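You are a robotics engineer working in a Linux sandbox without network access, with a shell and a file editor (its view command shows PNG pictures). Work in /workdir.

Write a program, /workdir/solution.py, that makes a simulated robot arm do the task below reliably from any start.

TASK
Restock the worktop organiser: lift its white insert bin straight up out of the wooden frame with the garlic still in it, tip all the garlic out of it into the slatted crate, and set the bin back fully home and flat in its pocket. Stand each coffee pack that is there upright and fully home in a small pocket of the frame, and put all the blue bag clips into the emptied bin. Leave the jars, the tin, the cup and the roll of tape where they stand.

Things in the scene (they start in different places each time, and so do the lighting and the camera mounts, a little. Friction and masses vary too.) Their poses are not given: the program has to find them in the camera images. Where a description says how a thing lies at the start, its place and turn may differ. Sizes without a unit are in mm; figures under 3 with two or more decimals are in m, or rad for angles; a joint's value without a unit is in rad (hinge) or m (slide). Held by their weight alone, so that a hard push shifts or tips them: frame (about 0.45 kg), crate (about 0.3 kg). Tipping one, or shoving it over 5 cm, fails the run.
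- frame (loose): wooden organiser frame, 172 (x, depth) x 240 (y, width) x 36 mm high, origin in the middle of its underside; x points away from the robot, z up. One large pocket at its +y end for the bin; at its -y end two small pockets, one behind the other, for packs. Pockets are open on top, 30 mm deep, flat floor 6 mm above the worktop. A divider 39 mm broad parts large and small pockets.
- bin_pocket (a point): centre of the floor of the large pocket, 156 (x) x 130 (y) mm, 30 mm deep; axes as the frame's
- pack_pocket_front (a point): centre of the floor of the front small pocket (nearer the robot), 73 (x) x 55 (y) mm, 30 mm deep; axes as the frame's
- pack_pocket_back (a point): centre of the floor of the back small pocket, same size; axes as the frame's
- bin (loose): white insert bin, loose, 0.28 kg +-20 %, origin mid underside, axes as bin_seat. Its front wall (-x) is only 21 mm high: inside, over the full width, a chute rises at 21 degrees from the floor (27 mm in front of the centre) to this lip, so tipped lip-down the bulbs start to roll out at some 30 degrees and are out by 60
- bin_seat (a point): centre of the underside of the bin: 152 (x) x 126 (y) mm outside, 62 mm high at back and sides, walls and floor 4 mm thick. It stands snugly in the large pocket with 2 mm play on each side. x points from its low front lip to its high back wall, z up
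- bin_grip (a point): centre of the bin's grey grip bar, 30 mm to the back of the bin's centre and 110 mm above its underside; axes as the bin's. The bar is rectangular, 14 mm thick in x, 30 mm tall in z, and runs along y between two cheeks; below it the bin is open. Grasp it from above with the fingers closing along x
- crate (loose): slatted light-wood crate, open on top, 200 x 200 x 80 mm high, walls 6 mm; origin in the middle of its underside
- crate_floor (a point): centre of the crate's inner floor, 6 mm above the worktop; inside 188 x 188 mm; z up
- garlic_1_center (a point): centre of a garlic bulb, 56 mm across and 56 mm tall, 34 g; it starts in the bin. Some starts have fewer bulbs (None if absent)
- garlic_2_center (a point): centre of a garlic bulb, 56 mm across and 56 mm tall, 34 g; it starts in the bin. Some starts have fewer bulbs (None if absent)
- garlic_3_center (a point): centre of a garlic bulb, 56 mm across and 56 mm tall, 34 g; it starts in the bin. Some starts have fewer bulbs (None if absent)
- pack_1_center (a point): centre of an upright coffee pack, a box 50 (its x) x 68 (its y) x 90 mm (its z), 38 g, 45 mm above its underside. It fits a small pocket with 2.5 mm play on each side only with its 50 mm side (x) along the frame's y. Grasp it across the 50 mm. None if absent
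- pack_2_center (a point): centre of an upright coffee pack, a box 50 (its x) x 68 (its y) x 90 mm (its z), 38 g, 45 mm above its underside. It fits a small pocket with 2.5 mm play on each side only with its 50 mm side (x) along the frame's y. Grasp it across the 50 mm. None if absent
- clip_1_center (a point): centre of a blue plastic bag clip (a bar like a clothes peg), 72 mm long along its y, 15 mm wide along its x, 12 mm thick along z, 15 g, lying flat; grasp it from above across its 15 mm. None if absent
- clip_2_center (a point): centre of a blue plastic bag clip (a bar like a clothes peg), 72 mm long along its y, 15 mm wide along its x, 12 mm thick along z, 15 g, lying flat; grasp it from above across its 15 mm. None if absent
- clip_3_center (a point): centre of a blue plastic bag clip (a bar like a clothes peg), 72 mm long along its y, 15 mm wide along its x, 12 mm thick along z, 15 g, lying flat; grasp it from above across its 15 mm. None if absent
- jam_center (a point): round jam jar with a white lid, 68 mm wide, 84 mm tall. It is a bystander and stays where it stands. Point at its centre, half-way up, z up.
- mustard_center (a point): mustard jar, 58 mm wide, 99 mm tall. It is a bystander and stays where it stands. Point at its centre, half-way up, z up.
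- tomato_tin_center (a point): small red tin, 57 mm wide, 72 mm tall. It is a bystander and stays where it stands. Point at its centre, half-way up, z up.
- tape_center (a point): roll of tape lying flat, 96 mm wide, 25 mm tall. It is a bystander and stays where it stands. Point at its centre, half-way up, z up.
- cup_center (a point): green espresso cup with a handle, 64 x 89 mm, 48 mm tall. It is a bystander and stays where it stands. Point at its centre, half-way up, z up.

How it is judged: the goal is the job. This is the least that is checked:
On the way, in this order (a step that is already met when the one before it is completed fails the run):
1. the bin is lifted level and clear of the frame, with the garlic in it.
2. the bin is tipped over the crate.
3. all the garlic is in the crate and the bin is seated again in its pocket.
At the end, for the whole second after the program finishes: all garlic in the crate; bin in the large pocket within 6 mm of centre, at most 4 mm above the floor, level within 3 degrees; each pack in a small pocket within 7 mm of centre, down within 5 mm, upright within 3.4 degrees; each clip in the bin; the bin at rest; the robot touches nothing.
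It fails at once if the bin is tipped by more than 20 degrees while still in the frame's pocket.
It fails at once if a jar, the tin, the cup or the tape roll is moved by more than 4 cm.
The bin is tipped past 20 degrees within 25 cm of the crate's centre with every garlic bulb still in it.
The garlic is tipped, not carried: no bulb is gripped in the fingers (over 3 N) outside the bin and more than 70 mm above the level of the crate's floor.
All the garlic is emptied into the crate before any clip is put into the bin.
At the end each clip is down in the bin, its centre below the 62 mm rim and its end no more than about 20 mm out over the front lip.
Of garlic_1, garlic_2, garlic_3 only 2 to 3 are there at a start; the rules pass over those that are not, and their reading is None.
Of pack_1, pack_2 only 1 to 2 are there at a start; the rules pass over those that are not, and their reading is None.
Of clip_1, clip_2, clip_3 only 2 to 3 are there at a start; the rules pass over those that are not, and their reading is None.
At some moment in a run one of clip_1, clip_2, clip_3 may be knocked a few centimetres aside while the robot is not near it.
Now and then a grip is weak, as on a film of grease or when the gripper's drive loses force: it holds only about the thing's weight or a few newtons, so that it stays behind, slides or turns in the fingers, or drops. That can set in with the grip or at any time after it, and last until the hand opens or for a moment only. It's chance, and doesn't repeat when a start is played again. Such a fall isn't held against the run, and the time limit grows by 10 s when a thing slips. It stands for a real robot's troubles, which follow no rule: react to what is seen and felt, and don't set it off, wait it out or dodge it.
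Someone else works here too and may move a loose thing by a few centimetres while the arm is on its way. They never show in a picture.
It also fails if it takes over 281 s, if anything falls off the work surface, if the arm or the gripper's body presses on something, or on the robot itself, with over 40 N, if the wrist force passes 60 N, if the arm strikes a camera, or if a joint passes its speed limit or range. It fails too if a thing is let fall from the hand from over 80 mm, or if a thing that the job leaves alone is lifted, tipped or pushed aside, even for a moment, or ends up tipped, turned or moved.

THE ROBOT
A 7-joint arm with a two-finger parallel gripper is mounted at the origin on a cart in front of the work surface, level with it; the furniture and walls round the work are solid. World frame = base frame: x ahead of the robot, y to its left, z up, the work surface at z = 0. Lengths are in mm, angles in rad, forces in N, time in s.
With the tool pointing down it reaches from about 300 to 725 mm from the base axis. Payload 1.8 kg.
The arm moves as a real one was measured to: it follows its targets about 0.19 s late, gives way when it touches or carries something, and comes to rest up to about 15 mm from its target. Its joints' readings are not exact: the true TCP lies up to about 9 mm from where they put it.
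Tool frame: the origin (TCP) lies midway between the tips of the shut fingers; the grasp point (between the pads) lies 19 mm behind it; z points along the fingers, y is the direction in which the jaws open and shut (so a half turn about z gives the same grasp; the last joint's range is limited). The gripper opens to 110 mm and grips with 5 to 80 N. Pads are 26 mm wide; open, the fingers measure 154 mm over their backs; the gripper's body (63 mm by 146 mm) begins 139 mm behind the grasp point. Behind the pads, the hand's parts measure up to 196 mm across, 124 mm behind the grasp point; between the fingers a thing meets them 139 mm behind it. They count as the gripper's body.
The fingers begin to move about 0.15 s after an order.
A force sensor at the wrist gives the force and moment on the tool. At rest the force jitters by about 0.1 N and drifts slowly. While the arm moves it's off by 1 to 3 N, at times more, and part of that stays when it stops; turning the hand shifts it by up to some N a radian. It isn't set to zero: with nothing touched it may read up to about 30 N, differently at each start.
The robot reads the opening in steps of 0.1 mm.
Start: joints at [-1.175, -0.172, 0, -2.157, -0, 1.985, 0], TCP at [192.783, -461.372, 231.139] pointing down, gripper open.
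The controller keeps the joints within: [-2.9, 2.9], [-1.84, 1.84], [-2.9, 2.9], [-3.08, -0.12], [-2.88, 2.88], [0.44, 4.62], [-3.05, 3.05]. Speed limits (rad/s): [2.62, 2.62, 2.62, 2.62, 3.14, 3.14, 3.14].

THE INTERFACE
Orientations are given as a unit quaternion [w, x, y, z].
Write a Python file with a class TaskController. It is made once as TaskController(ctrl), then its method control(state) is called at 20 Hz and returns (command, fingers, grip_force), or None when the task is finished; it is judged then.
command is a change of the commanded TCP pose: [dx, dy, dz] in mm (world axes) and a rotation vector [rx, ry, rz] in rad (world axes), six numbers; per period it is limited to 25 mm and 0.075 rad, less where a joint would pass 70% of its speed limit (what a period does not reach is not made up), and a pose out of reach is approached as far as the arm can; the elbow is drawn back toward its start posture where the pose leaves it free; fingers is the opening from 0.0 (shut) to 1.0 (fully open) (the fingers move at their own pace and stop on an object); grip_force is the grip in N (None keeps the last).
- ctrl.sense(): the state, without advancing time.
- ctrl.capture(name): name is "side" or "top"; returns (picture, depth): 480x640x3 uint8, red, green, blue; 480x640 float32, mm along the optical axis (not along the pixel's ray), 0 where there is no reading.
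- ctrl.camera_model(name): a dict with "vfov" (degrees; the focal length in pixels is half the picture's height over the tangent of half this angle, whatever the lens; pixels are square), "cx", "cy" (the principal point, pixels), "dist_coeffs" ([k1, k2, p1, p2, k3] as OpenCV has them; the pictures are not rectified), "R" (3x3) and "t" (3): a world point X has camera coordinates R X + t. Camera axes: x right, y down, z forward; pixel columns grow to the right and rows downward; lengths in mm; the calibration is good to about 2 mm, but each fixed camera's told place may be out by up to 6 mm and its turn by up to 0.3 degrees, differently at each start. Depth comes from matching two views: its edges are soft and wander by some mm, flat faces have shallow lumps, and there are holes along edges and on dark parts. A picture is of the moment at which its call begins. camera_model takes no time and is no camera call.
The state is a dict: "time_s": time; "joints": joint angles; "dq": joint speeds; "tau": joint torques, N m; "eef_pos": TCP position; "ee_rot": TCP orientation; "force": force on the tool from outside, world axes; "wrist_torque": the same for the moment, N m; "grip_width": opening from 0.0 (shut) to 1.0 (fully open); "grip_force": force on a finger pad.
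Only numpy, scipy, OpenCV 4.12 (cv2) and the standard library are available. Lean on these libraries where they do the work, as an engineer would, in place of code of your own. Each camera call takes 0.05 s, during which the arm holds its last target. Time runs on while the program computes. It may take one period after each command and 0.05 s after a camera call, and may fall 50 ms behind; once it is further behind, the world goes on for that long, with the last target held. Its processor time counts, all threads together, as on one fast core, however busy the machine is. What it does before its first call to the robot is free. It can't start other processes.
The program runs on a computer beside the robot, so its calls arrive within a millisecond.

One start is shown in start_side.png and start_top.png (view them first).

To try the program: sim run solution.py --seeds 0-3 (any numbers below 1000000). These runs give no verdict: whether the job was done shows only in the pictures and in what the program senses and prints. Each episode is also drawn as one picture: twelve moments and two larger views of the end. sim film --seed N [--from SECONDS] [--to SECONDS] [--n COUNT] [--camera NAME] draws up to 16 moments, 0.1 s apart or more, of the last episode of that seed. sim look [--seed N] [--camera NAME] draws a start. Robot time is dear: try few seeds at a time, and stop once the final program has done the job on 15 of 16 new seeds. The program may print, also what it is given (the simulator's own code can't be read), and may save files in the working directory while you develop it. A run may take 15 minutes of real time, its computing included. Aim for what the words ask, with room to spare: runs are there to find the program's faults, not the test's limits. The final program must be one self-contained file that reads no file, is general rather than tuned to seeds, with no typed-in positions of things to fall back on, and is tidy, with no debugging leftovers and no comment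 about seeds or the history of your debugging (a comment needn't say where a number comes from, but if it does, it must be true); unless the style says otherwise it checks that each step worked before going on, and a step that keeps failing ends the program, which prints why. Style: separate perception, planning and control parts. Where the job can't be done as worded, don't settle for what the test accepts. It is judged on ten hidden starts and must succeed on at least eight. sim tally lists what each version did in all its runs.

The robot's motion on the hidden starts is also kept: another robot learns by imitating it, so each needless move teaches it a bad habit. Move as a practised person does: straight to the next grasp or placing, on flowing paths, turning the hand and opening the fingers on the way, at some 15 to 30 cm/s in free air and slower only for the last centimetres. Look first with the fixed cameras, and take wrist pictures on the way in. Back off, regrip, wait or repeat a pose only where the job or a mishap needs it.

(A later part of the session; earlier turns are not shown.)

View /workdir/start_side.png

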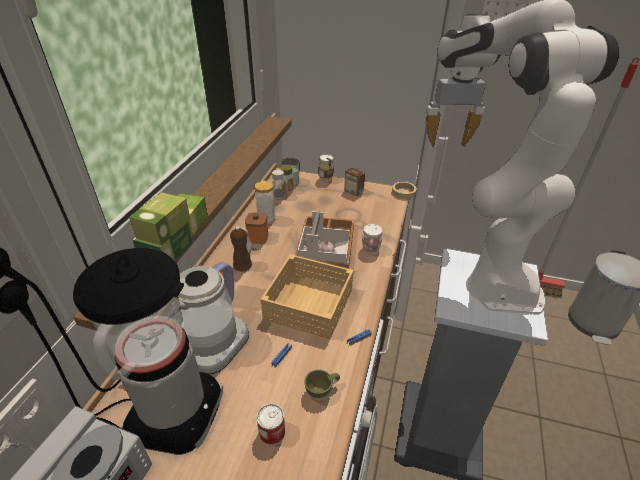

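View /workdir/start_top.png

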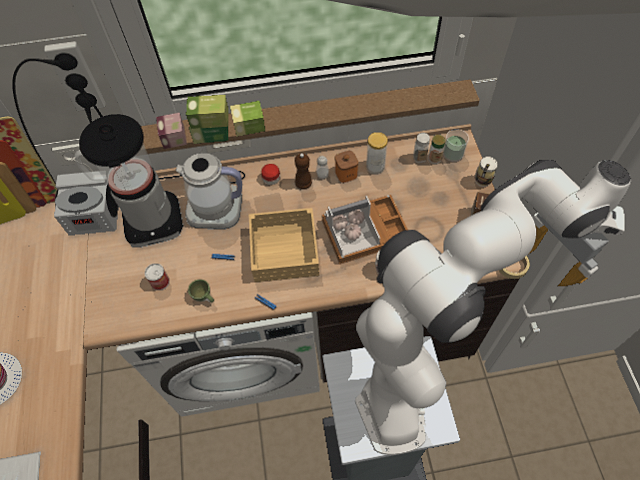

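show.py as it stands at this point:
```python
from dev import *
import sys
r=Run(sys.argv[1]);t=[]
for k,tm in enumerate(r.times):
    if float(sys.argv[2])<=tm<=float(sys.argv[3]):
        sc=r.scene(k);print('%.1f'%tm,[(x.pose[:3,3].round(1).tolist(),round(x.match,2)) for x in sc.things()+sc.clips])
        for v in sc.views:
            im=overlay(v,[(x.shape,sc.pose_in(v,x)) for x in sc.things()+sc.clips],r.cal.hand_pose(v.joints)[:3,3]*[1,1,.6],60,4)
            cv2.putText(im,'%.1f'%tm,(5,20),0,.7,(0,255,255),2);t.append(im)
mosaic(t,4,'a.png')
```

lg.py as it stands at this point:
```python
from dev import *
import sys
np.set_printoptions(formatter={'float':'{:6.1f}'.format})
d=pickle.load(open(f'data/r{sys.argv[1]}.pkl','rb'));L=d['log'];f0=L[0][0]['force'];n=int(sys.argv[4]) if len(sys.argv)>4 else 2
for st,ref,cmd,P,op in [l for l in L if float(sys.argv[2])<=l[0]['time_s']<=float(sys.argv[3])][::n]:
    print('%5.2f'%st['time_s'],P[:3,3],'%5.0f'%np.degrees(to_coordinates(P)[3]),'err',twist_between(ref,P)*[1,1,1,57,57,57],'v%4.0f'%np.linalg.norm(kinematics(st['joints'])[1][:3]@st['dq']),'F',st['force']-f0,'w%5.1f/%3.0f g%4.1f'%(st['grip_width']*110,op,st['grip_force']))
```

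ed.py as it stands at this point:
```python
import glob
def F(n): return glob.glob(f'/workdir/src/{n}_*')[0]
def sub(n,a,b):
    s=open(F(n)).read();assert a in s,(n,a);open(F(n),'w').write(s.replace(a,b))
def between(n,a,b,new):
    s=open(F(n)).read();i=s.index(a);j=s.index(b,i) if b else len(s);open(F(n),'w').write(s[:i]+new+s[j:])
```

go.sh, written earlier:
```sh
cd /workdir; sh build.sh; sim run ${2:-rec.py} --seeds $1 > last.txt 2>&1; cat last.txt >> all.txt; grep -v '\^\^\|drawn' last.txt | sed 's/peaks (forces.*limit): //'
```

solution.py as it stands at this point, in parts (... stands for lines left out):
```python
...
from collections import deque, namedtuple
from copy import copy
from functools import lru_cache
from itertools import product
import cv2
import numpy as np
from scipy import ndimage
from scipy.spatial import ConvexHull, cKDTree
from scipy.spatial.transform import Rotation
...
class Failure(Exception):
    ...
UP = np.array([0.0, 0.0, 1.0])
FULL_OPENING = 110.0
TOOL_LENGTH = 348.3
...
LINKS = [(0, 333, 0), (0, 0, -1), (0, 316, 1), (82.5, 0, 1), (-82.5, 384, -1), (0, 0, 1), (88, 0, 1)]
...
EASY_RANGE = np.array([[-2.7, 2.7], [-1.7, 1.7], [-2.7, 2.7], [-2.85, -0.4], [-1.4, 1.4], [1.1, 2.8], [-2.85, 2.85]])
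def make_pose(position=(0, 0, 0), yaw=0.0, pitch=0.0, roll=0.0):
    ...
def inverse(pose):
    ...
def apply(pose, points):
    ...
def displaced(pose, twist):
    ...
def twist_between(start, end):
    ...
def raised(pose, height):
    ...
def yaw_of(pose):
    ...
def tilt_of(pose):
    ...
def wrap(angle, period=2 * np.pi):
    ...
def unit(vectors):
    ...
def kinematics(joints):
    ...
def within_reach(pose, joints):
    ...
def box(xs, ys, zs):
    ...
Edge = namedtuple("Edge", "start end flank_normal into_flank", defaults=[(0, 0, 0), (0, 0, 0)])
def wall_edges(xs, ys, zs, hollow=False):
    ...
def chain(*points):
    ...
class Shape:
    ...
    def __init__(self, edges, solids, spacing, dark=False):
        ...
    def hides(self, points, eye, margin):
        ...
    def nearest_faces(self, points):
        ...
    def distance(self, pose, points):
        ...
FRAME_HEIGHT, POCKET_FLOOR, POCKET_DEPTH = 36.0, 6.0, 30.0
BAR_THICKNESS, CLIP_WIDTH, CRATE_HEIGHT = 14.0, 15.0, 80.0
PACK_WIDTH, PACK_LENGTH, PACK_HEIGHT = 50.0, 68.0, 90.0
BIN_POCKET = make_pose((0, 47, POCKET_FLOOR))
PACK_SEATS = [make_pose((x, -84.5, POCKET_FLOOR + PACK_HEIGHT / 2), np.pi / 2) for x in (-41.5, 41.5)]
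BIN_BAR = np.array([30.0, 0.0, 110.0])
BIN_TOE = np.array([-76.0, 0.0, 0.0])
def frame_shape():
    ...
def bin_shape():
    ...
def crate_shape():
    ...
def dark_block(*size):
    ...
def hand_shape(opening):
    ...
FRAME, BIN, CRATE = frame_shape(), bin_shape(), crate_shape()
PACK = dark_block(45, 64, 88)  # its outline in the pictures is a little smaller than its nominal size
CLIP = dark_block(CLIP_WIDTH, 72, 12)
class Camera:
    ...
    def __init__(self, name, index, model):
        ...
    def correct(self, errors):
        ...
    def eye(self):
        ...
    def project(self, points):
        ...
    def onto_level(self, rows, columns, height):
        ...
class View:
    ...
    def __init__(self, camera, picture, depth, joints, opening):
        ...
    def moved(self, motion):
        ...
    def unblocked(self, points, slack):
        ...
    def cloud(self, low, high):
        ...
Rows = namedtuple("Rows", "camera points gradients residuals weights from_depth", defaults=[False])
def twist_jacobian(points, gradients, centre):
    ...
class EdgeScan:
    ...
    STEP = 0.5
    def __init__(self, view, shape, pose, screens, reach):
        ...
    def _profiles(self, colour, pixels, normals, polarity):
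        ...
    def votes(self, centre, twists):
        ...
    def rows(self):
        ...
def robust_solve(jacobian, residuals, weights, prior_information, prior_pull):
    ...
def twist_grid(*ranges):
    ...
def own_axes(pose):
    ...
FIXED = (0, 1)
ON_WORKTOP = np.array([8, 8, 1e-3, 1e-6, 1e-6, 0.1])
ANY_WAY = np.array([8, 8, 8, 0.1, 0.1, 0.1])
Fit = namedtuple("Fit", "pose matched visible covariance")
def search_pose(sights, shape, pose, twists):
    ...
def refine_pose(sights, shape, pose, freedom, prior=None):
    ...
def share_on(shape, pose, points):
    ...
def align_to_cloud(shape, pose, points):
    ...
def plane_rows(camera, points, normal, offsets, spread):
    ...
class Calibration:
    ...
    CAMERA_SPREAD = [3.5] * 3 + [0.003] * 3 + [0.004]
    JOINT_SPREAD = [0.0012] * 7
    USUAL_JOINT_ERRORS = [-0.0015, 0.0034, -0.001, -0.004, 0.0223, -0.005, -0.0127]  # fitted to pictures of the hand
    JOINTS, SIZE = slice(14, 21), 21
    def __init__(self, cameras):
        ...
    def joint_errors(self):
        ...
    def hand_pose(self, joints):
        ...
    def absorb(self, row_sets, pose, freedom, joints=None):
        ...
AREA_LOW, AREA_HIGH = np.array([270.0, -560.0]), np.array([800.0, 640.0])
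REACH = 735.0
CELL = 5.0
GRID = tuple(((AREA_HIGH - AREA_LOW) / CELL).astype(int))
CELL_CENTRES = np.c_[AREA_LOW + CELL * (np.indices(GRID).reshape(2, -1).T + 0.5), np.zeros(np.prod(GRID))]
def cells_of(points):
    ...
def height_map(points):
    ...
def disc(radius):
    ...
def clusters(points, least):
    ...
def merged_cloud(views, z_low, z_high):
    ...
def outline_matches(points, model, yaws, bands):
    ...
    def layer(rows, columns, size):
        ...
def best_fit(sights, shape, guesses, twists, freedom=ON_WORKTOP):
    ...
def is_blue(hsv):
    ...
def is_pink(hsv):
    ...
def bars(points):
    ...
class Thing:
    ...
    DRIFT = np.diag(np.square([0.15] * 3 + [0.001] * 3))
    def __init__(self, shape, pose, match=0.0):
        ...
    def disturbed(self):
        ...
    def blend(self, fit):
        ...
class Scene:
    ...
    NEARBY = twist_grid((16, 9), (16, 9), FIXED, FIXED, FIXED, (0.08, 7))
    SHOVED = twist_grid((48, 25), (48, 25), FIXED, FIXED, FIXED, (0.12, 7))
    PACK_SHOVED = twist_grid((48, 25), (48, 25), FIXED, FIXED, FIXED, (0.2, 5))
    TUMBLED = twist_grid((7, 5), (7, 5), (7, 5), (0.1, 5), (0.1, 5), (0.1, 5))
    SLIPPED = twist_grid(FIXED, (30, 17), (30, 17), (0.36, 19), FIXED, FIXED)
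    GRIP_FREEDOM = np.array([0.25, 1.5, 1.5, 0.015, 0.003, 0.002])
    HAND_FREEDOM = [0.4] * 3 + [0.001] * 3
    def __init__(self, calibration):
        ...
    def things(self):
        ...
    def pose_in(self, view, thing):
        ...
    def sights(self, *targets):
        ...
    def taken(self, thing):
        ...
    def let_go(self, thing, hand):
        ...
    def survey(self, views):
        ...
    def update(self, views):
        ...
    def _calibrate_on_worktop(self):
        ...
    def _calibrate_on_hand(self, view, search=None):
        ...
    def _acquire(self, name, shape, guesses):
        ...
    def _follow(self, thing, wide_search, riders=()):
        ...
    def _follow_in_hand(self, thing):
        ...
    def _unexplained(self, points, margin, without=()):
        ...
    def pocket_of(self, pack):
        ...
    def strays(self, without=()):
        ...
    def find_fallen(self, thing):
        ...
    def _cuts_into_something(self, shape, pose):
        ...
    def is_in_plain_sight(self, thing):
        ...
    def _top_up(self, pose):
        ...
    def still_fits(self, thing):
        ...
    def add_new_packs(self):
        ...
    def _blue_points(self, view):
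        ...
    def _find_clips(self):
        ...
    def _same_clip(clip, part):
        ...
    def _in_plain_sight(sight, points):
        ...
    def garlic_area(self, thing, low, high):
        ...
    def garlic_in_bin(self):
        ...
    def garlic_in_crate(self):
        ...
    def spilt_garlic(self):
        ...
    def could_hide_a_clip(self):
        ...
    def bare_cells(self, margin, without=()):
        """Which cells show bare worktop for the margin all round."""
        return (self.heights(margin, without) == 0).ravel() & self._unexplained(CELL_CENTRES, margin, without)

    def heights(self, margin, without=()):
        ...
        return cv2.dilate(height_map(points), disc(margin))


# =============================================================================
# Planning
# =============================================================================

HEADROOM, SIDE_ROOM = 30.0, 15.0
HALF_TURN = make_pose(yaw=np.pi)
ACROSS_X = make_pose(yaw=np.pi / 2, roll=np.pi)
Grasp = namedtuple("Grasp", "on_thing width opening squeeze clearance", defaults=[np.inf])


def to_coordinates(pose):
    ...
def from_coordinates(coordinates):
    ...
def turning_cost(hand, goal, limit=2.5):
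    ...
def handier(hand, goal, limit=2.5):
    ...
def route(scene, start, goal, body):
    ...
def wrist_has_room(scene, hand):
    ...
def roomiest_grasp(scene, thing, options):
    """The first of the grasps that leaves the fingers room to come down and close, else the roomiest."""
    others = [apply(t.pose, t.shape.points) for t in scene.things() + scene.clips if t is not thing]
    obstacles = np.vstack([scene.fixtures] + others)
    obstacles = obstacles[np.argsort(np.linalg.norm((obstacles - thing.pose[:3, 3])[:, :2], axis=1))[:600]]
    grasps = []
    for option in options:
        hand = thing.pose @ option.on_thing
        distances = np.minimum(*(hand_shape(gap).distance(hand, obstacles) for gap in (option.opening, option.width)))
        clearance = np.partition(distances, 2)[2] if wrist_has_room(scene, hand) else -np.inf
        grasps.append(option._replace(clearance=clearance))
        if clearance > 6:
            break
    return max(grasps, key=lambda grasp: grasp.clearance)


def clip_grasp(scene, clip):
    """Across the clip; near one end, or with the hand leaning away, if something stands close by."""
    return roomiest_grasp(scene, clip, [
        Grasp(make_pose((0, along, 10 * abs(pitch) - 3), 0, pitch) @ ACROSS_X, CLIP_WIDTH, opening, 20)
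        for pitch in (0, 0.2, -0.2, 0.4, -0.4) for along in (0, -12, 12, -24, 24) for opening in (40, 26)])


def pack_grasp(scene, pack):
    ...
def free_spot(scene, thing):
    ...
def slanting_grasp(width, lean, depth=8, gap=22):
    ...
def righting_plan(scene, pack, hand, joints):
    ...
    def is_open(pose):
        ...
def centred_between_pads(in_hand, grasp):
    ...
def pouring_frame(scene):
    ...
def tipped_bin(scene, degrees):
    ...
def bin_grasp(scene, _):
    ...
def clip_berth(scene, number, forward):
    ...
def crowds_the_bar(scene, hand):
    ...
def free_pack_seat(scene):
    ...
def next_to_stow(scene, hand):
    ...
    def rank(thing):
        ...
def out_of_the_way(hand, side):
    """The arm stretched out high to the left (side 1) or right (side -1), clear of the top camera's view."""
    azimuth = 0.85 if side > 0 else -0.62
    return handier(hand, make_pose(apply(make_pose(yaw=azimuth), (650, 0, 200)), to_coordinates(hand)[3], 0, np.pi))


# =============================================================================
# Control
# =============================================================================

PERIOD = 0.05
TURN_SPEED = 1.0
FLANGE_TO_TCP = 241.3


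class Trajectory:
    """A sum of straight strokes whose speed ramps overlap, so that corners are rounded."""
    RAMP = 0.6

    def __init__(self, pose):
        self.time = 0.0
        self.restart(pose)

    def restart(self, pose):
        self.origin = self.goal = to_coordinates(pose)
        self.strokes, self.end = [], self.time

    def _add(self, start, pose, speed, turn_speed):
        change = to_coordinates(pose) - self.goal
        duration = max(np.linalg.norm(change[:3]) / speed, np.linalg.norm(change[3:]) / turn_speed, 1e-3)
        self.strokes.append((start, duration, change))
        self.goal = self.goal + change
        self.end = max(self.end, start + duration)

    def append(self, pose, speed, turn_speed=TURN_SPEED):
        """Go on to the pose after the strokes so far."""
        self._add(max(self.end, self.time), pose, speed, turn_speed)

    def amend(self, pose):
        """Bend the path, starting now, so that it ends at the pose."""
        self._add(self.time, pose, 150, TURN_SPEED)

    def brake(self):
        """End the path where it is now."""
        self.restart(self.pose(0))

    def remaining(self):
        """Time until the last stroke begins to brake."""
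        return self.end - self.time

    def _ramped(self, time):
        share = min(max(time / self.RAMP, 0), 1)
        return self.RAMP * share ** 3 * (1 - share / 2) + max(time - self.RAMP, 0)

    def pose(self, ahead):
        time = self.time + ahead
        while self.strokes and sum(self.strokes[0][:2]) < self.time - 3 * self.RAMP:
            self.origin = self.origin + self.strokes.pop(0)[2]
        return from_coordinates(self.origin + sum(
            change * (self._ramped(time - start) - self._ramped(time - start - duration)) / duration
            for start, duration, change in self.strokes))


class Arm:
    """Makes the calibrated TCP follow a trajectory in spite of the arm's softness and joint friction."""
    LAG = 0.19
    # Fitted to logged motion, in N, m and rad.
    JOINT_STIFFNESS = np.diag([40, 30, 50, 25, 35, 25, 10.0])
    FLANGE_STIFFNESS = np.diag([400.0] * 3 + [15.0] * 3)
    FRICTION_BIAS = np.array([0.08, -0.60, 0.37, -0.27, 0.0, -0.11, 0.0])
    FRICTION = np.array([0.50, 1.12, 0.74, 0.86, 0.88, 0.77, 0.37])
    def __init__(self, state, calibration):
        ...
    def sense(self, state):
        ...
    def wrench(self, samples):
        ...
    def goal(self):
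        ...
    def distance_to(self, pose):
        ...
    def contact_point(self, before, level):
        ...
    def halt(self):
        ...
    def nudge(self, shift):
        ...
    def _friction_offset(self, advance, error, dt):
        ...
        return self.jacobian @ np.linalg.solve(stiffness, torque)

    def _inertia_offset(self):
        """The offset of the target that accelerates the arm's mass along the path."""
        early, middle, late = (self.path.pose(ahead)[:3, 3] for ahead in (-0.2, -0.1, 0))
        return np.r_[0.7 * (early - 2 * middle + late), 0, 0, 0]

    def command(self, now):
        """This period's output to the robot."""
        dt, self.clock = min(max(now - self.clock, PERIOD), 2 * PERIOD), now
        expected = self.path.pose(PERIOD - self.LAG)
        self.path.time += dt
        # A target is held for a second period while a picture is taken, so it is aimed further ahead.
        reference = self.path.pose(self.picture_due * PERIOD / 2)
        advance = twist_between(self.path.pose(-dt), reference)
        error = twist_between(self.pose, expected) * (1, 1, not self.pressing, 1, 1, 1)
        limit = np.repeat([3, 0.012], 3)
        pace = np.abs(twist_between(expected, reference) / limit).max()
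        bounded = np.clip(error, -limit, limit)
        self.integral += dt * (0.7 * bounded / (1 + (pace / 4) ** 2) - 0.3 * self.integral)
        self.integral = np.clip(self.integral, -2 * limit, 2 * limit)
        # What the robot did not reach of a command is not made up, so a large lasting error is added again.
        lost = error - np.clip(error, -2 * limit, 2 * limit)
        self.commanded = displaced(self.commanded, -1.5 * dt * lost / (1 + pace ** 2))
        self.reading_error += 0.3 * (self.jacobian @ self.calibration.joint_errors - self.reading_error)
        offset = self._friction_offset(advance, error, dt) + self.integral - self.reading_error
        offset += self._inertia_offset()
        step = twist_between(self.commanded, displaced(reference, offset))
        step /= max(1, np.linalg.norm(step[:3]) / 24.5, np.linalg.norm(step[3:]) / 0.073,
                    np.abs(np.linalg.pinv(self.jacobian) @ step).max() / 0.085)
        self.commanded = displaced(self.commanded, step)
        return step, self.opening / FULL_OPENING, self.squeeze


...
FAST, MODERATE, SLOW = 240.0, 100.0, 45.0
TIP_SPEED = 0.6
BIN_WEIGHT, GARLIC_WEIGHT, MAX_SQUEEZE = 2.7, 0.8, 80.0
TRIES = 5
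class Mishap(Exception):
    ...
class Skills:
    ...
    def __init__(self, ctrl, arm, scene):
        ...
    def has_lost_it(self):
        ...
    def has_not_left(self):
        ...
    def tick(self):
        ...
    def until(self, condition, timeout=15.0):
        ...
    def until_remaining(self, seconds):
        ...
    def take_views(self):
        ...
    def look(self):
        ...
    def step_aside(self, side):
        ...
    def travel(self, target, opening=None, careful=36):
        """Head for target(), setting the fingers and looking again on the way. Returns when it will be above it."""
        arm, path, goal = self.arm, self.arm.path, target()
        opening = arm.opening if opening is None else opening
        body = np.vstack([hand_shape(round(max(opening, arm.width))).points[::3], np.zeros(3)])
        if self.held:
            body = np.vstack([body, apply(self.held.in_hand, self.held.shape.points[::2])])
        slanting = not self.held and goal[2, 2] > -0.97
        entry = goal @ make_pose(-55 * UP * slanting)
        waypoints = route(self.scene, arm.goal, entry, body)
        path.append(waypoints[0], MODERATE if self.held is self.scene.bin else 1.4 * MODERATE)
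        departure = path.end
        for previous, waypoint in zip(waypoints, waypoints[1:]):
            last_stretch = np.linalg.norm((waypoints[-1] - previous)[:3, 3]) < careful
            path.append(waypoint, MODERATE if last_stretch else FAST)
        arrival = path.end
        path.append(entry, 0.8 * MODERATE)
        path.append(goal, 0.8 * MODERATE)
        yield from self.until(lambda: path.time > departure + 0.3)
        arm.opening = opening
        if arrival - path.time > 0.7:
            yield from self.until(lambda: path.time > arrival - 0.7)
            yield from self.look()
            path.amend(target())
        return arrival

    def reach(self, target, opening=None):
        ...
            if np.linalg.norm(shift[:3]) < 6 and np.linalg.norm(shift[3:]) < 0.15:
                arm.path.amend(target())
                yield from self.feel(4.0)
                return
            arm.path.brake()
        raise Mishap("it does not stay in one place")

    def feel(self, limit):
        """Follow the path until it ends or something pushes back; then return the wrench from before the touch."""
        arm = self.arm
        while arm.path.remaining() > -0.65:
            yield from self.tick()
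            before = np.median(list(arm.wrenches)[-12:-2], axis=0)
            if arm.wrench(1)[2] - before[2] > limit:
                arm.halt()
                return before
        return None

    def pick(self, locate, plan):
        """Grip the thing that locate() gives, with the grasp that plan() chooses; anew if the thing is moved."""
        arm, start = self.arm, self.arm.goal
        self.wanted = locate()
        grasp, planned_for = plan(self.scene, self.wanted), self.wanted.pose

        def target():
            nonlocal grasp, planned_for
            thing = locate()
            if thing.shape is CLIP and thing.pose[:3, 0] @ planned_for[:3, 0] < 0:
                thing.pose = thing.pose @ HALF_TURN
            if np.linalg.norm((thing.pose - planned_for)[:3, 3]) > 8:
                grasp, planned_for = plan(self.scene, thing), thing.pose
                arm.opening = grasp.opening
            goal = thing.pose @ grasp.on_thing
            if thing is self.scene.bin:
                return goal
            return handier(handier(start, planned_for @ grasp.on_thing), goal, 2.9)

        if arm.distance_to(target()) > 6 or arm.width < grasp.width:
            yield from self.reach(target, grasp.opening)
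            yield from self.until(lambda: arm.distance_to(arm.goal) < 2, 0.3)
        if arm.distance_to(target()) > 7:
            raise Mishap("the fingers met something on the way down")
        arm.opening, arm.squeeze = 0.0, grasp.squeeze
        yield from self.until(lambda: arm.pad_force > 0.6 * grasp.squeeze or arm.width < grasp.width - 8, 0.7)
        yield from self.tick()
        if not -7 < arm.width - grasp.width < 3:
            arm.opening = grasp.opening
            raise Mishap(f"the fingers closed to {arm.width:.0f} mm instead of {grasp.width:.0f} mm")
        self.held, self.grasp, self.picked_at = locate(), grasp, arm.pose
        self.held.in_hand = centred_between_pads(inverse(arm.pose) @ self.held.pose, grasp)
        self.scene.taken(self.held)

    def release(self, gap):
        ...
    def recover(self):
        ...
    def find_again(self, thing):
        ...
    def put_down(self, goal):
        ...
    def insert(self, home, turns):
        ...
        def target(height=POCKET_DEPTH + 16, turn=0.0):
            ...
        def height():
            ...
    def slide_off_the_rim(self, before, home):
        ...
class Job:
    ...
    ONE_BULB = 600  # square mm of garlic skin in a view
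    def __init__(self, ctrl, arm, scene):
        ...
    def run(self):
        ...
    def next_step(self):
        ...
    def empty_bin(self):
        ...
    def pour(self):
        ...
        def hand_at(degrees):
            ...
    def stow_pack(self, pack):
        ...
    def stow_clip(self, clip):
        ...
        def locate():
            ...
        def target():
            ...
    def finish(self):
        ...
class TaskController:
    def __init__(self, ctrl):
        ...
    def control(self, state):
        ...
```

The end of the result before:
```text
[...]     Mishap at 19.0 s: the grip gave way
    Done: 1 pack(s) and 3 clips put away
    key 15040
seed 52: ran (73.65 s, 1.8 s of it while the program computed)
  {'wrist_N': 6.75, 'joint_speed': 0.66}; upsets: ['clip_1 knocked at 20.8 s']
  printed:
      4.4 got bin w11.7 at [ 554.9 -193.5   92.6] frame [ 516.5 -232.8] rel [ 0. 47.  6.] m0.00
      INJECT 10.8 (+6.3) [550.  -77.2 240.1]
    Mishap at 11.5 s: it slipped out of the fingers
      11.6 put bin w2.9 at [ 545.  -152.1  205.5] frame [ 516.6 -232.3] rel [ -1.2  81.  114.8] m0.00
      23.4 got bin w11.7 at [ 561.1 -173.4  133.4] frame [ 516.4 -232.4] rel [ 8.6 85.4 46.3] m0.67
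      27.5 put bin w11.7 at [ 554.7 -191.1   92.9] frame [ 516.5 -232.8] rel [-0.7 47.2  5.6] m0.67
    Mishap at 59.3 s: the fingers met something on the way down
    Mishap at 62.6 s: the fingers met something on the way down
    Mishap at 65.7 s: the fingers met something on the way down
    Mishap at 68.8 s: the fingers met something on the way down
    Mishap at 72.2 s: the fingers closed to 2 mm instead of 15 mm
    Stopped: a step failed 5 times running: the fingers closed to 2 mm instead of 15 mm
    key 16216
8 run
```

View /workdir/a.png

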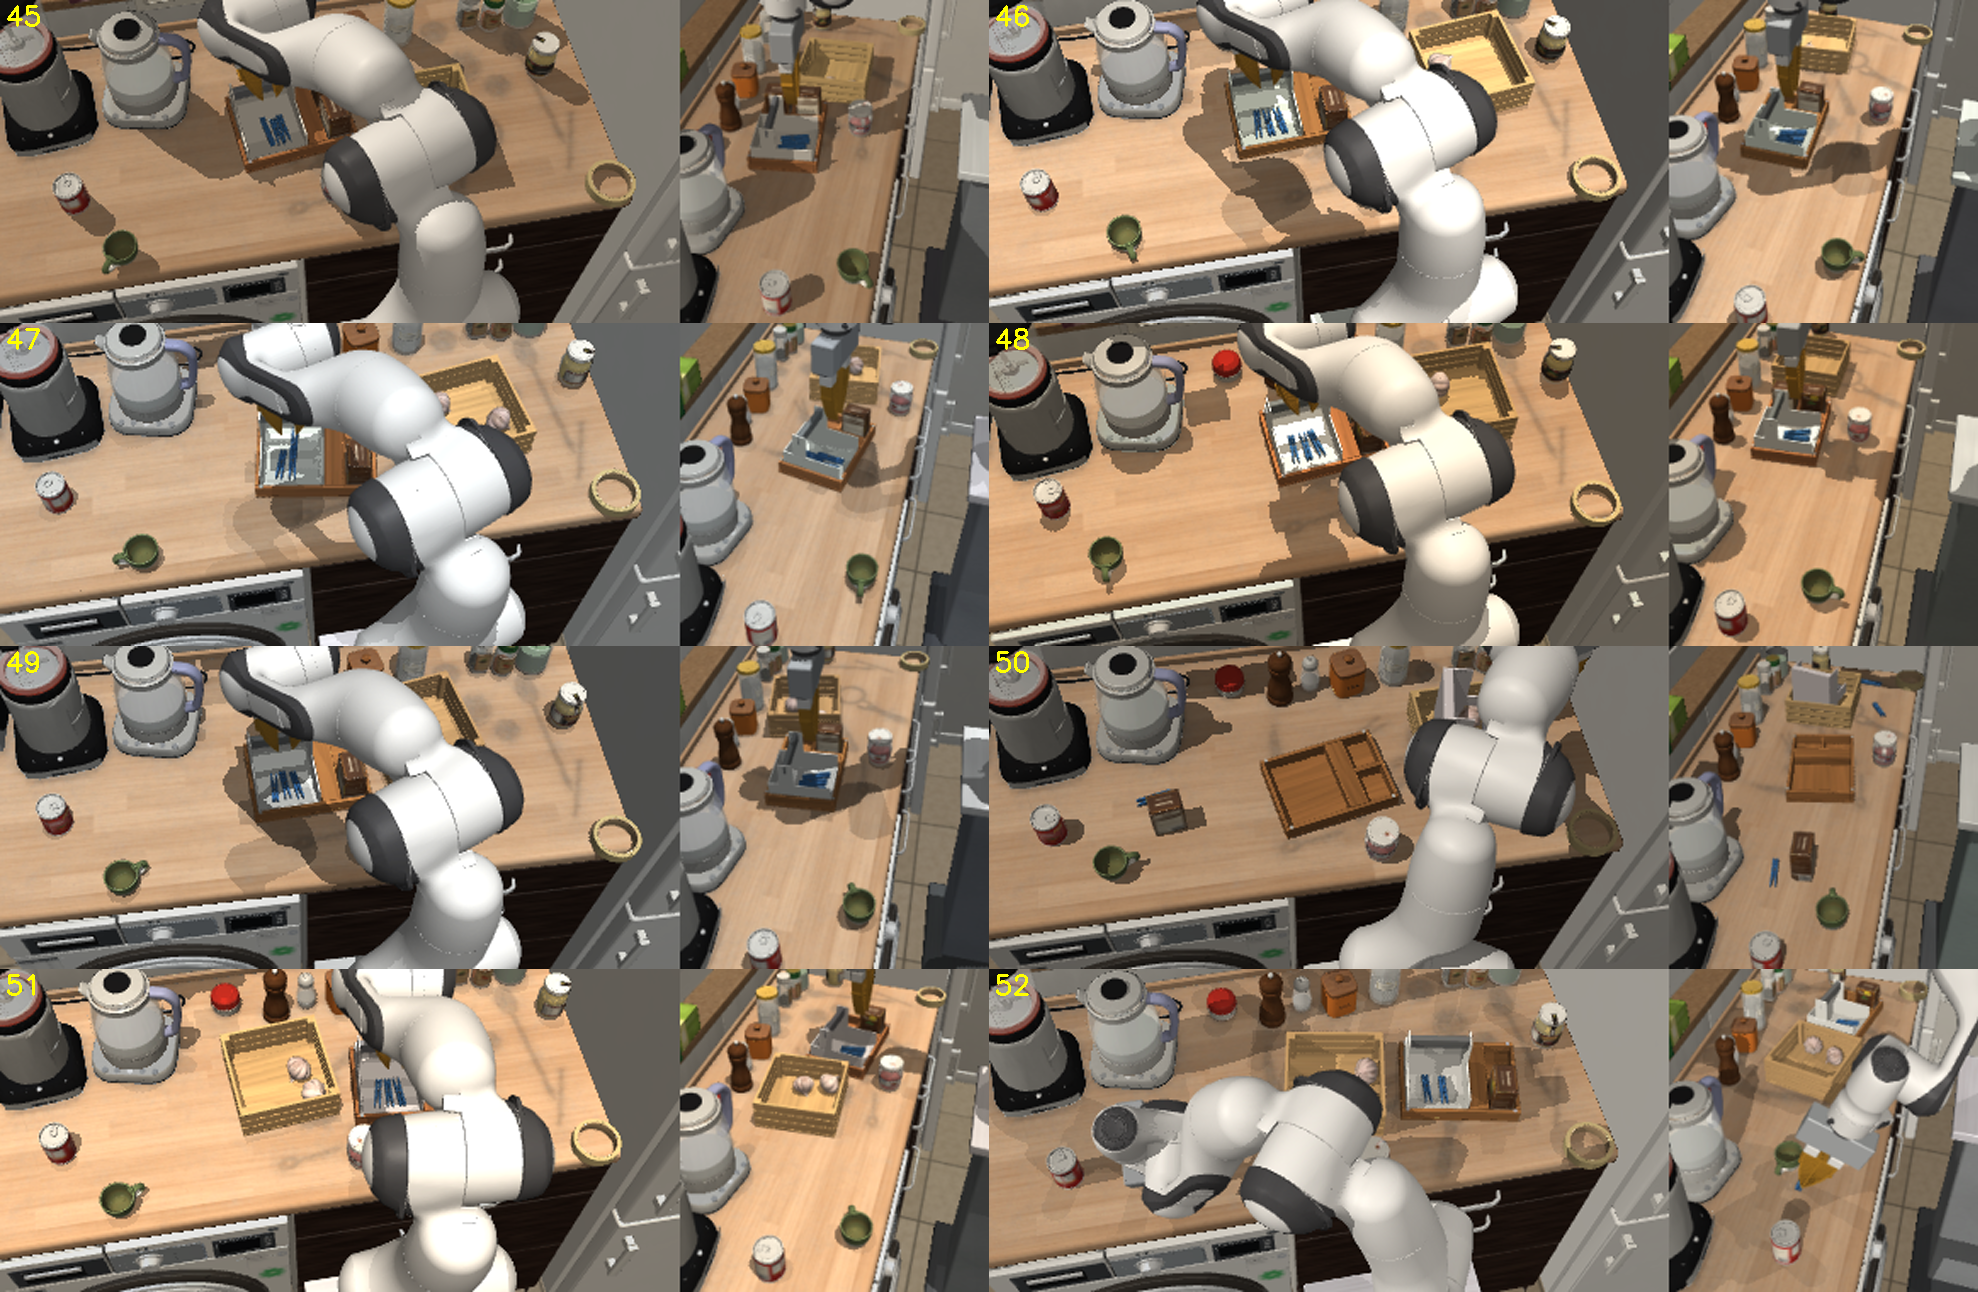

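```bash
cd /workdir && python show.py 16216 55 64 | cut -c1-6,200-; python lg.py 16216 57.5 59.6 2; cp a.png b.png; python show.py 15941 9 22 | cut -c1-150; sim film --seed 33 --from 62 --to 76 --n 12
```

View /workdir/b.png

```text
57.7 [
58.5 [
60.4 [
61.1 [
63.7 [
57.52 [ 475.9  150.4  110.6]   -56 err [   3.3   -4.3    2.1   -0.3   -0.4    2.6] v 255 F [  -0.6   -0.1   -0.6] w 26.0/ 26 g 0.0
57.62 [ 472.0  174.9  109.2]   -59 err [   1.8   -3.5    3.0   -0.1   -0.4    2.5] v 236 F [  -0.3    0.1   -0.5] w 26.0/ 26 g 0.0
57.73 [ 468.0  195.5  107.1]   -63 err [   1.6  -18.1    6.5   -0.8   -0.1    4.3] v 211 F [  -0.1   -1.2    0.9] w 26.0/ 26 g 0.0
57.92 [ 459.7  236.4   98.7]   -68 err [  -3.1  -12.3    5.2   -1.3   -0.4    3.4] v 183 F [  -0.7    0.6   -0.2] w 26.0/ 26 g 0.0
58.02 [ 455.7  249.2   93.8]   -71 err [  -4.6  -22.8    5.1   -1.6    0.0    4.6] v 118 F [  -0.4   -0.9   -0.2] w 26.0/ 26 g 0.0
58.12 [ 454.9  261.1   90.2]   -74 err [  -2.9  -34.3    6.3   -2.2    0.1    5.1] v 150 F [  -0.0   -0.9   -0.1] w 26.0/ 26 g 0.0
58.23 [ 454.4  278.4   87.7]   -76 err [  -0.9  -40.4    8.6   -2.5   -0.0    5.6] v 210 F [   0.3    0.2    0.0] w 26.0/ 26 g 0.0
58.33 [ 454.0  300.8   85.9]   -79 err [   1.2  -41.2   11.7   -2.0   -0.4    6.3] v 235 F [   0.2    1.2    0.3] w 26.0/ 26 g 0.0
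58.42 [ 452.5  321.1   83.1]   -82 err [   2.0  -42.8   13.3   -1.3   -0.3    6.9] v 180 F [  -1.1    0.6   -0.1] w 26.0/ 26 g 0.0
58.52 [ 449.7  337.3   79.2]   -84 err [   2.0  -53.8   15.3   -1.2    0.5    8.3] v 164 F [  -1.0   -0.9   -0.2] w 26.0/ 26 g 0.0
58.73 [ 444.8  367.1   73.0]   -89 err [  -1.8  -41.3   14.8   -1.0    0.7    6.5] v 130 F [  -0.3    0.4    0.2] w 26.0/ 26 g 0.0
58.83 [ 443.9  377.6   69.4]   -90 err [  -3.5  -36.7   15.9   -0.7    1.0    6.2] v  91 F [  -1.6    1.2    0.4] w 26.0/ 26 g 0.0
58.92 [ 446.3  381.7   64.5]   -91 err [  -2.9  -35.3   16.8   -0.7    1.1    5.7] v  68 F [  -0.1    0.1    0.3] w 26.0/ 26 g 0.0
59.02 [ 450.1  380.9   58.3]   -91 err [  -1.8  -36.7   17.5   -1.3    0.8    5.2] v  75 F [   0.3   -0.4    0.1] w 26.0/ 26 g 0.0
59.12 [ 452.5  383.8   51.7]   -92 err [  -2.4  -33.6   18.2   -1.2    0.6    5.0] v  83 F [   0.2   -0.1    0.3] w 26.0/ 26 g 0.0
59.23 [ 454.4  386.7   44.7]   -92 err [  -3.6  -30.3   18.6   -0.9    0.5    5.1] v  74 F [  -0.2    0.1    0.4] w 26.0/ 26 g 0.0
59.33 [ 456.9  387.9   38.7]   -92 err [   0.0    0.0    0.0    0.0    0.0    0.0] v  57 F [  -1.4   -0.0    4.7] w 26.0/ 26 g 2.7
59.42 [ 460.3  389.9   36.4]   -92 err [   3.4    2.0   -2.3    0.2   -0.3    0.0] v  30 F [   0.3    1.6    1.4] w 26.0/ 26 g 1.0
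59.52 [ 461.4  385.5   36.9]   -90 err [   4.4   -2.4   -1.9   -0.4   -0.0    1.5] v 107 F [   0.4    1.0   -1.0] w 26.0/ 26 g 0.4
10.1 [([516.9, 52.9, -0.0], 0.83), ([561.5, -226.6, 120.7], 0.1), ([578.1, -247.1, 0.0], 0.71), ([481.3, 382.4, 45.0], 0.86), ([407.8, -266.0, 6.0], 1
13.5 [([516.9, 52.9, -0.0], 0.71), ([561.5, -226.6, 120.7], 0.24), ([578.0, -247.2, 0.0], 0.76), ([481.2, 382.4, 45.0], 0.85), ([407.6, -265.9, 6.0], 
14.5 [([516.9, 52.9, -0.0], 0.81), ([561.5, -226.6, 120.7], 0.24), ([578.1, -247.2, 0.0], 0.79), ([481.3, 382.3, 45.0], 0.8), ([542.1, 407.2, 6.0], 1)
18.3 [([516.8, 52.8, 0.0], 0.85), ([561.5, -226.6, 120.7], 0.09), ([578.0, -247.2, 0.0], 0.66), ([481.3, 382.3, 45.0], 0.85), ([407.6, -266.0, 6.0], 1
19.3 [([516.8, 52.8, 0.0], 0.85), ([561.5, -226.6, 120.7], 0.14), ([578.0, -247.2, 0.0], 0.72), ([481.3, 382.3, 45.0], 0.86), ([407.6, -266.1, 6.0], 1
picture: /workdir/pics/part_2_33.png
```

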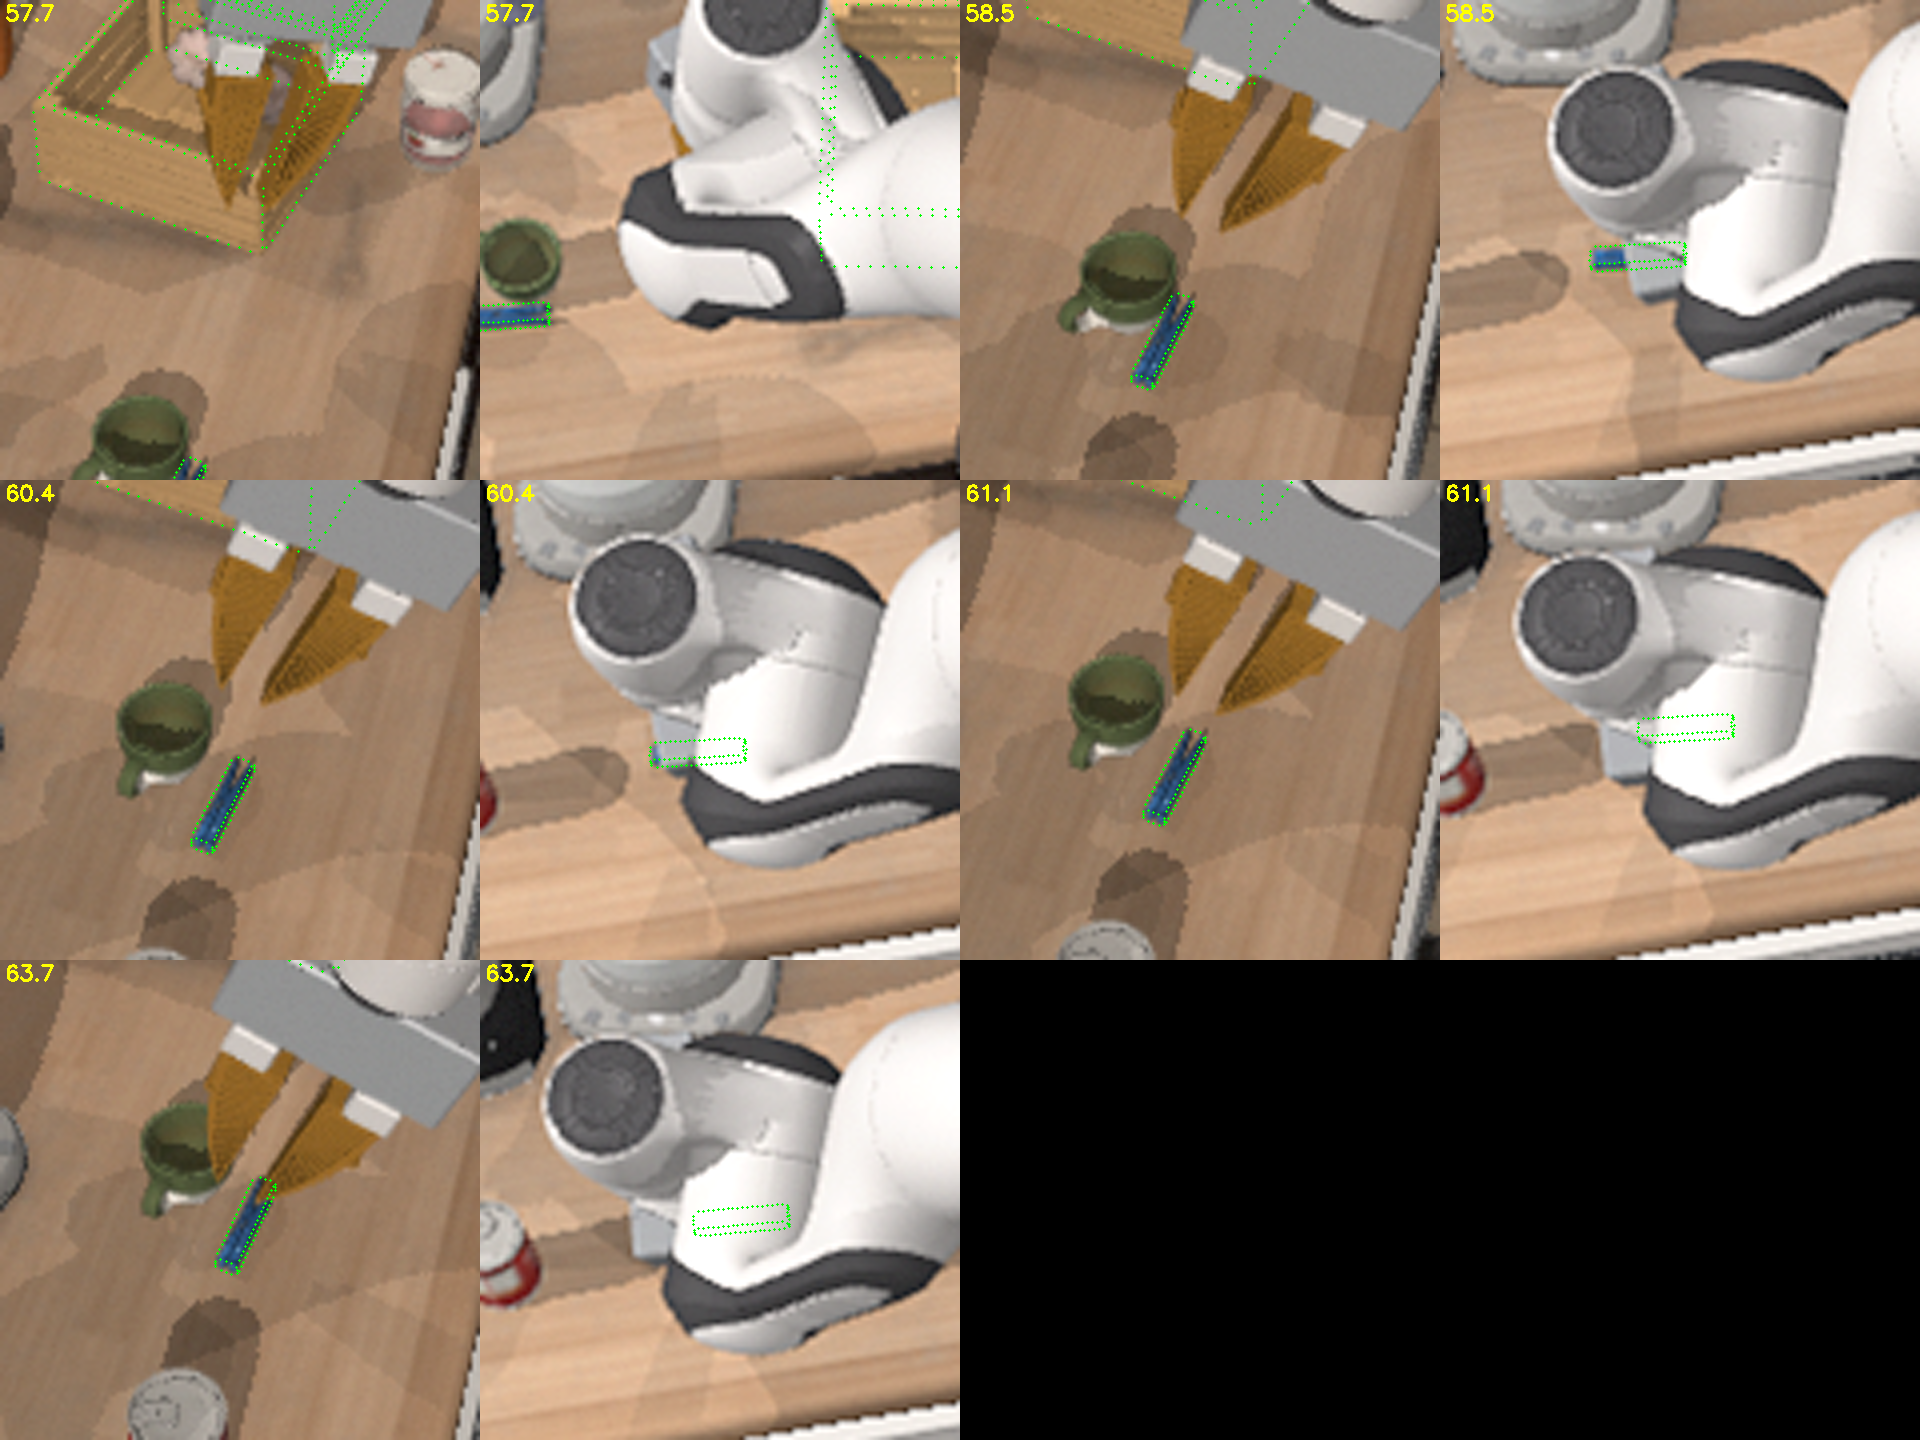

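```bash
cd /workdir && python - <<'E'
from ed import *
sub(5,"""        self.path.time += dt
""","""        self.path.time += dt * self._tempo()
""")
sub(5,"    def command(self, now):",'''    def _tempo(self):
        """The share of the path's speed at which no joint but the last has to race."""
        rates = np.linalg.pinv(self.jacobian) @ twist_between(self.path.pose(0), self.path.pose(0.1)) / 0.1
        return 1 / max(1, np.abs(rates[:6] / self.EASY_RATES).max())

    def command(self, now):''')
sub(5,"    LAG = 0.19\n","    LAG = 0.19\n    EASY_RATES = [0.7, 0.7, 0.7, 0.8, 0.9, 0.9]\n")
sub(6,"""        slanting = not self.held and goal[2, 2] > -0.97
        entry = goal @ make_pose(-55 * UP * slanting)
        waypoints = route(self.scene, arm.goal, entry, body)""","""        waypoints = route(self.scene, arm.goal, goal, body)""")
sub(6,"        path.append(entry, 0.8 * MODERATE)\n","")
sub(6,"    def feel(self",'''    def thread_in(self, target, opening):
        """Reach a grasp in a tight or slanting place: line up behind it, then go in along the fingers."""
        arm, back = self.arm, make_pose(-55 * UP)
        yield from self.reach(lambda: target() @ back, opening)
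        yield from self.until(lambda: arm.distance_to(arm.goal) < 2.5, 2.5)
        arm.path.append(target(), 1.3 * SLOW)
        yield from self.feel(2.5)

    def feel(self''')
sub(6,"""            yield from self.reach(target, grasp.opening)
""","""            approach = self.thread_in if grasp.clearance < 7 or target()[2, 2] > -0.99 else self.reach
            yield from approach(target, grasp.opening)
""")
sub(4,"(0, -12, 12, -24, 24)","(0, -14, 14, -28, 28)")
sub(4,"""        clearance = np.partition(distances, 2)[2] if wrist_has_room(scene, hand) else -np.inf
        grasps.append(option._replace(clearance=clearance))
        if clearance > 6:
            break
    return max(grasps, key=lambda grasp: grasp.clearance)""","""        clearance = np.partition(distances, 2)[2] if wrist_has_room(scene, hand) else -np.inf
        grasps.append(option._replace(clearance=min(clearance, AMPLE_ROOM)))
        if clearance > AMPLE_ROOM:
            break
    return max(grasps, key=lambda grasp: grasp.clearance + 15 * tilt_of(grasp.on_thing))""")
sub(4,"leaves the fingers room to come down and close, else the roomiest.","leaves the fingers ample room, else the best trade of room against lean.")
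sub(4,"HEADROOM, SIDE_ROOM = 30.0, 15.0","HEADROOM, SIDE_ROOM, AMPLE_ROOM = 30.0, 15.0, 9.0")
sub(6,"grasp.clearance < 7 or","grasp.clearance < AMPLE_ROOM or")
sub(3,"self._unexplained(CELL_CENTRES, margin, without)","self._unexplained(CELL_CENTRES + UP, margin, without)")
E
sh go.sh 52
```

View /workdir/pics/part_2_33.png

```text
seed 52: ran (57.66 s, 0.66 s of it while the program computed)
  {'wrist_N': 8.82, 'joint_speed': 0.53}; upsets: ['clip_1 knocked at 20.9 s']
  printed:
      4.5 got bin w11.7 at [ 555.2 -202.9   92.7] frame [ 516.6 -242.2] rel [ 0.2 47.2  6. ] m0.00
      13.9 put bin w11.7 at [ 554.5 -202.5   92.5] frame [ 518.2 -232.4] rel [-0.5 47.1  7.1] m0.00
      18.5 got pack w47.8 at [383.9 261.6  59. ] frame [ 517.9 -232.2] rel [-229.6  456.3   45. ] m0.85
    Mishap at 18.9 s: the grip gave way
      19.6 put pack w45.4 at [383.4 262.4  63.4] frame [ 517.9 -232.2] rel [-230.5  457.9   49.4] m0.85
      20.1 got pack w47.9 at [384.6 262.   58.4] frame [ 517.9 -232.2] rel [-230.5  457.9   49.4] m0.85
      25.1 put pack w47.9 at [ 461.  -306.    64.1] frame [ 517.7 -232.2] rel [-41.3 -83.5  54.2] m0.85
      28.1 got clip w12.1 at [ 356.  -248.5    2.2] frame [ 517.4 -232.4] rel [-155.2  -47.5    6. ] m1.00
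      31.7 put clip w12.1 at [ 499.4 -197.6   25.5] frame [ 517.4 -232.5] rel [-24.8  30.7  29.3] m1.00
      37.1 got clip w12.2 at [360.7 443.7   2.4] frame [ 517.3 -232.2] rel [-286.8  630.8    6. ] m1.00
      42.5 put clip w12.2 at [ 506.5 -163.    25.6] frame [ 517.3 -232.3] rel [-25.2  65.8  29.2] m1.00
      48.9 got clip w11.9 at [467.6 418.3   2.4] frame [ 517.2 -232.2] rel [-175.2  601.2    6. ] m1.00
      54.4 put clip w11.9 at [ 476.1 -174.6   25.3] frame [ 517.2 -232.3] rel [-25.   48.4  28.9] m1.00
    Done: 1 pack(s) and 3 clips put away
    key 16216
1 run
```

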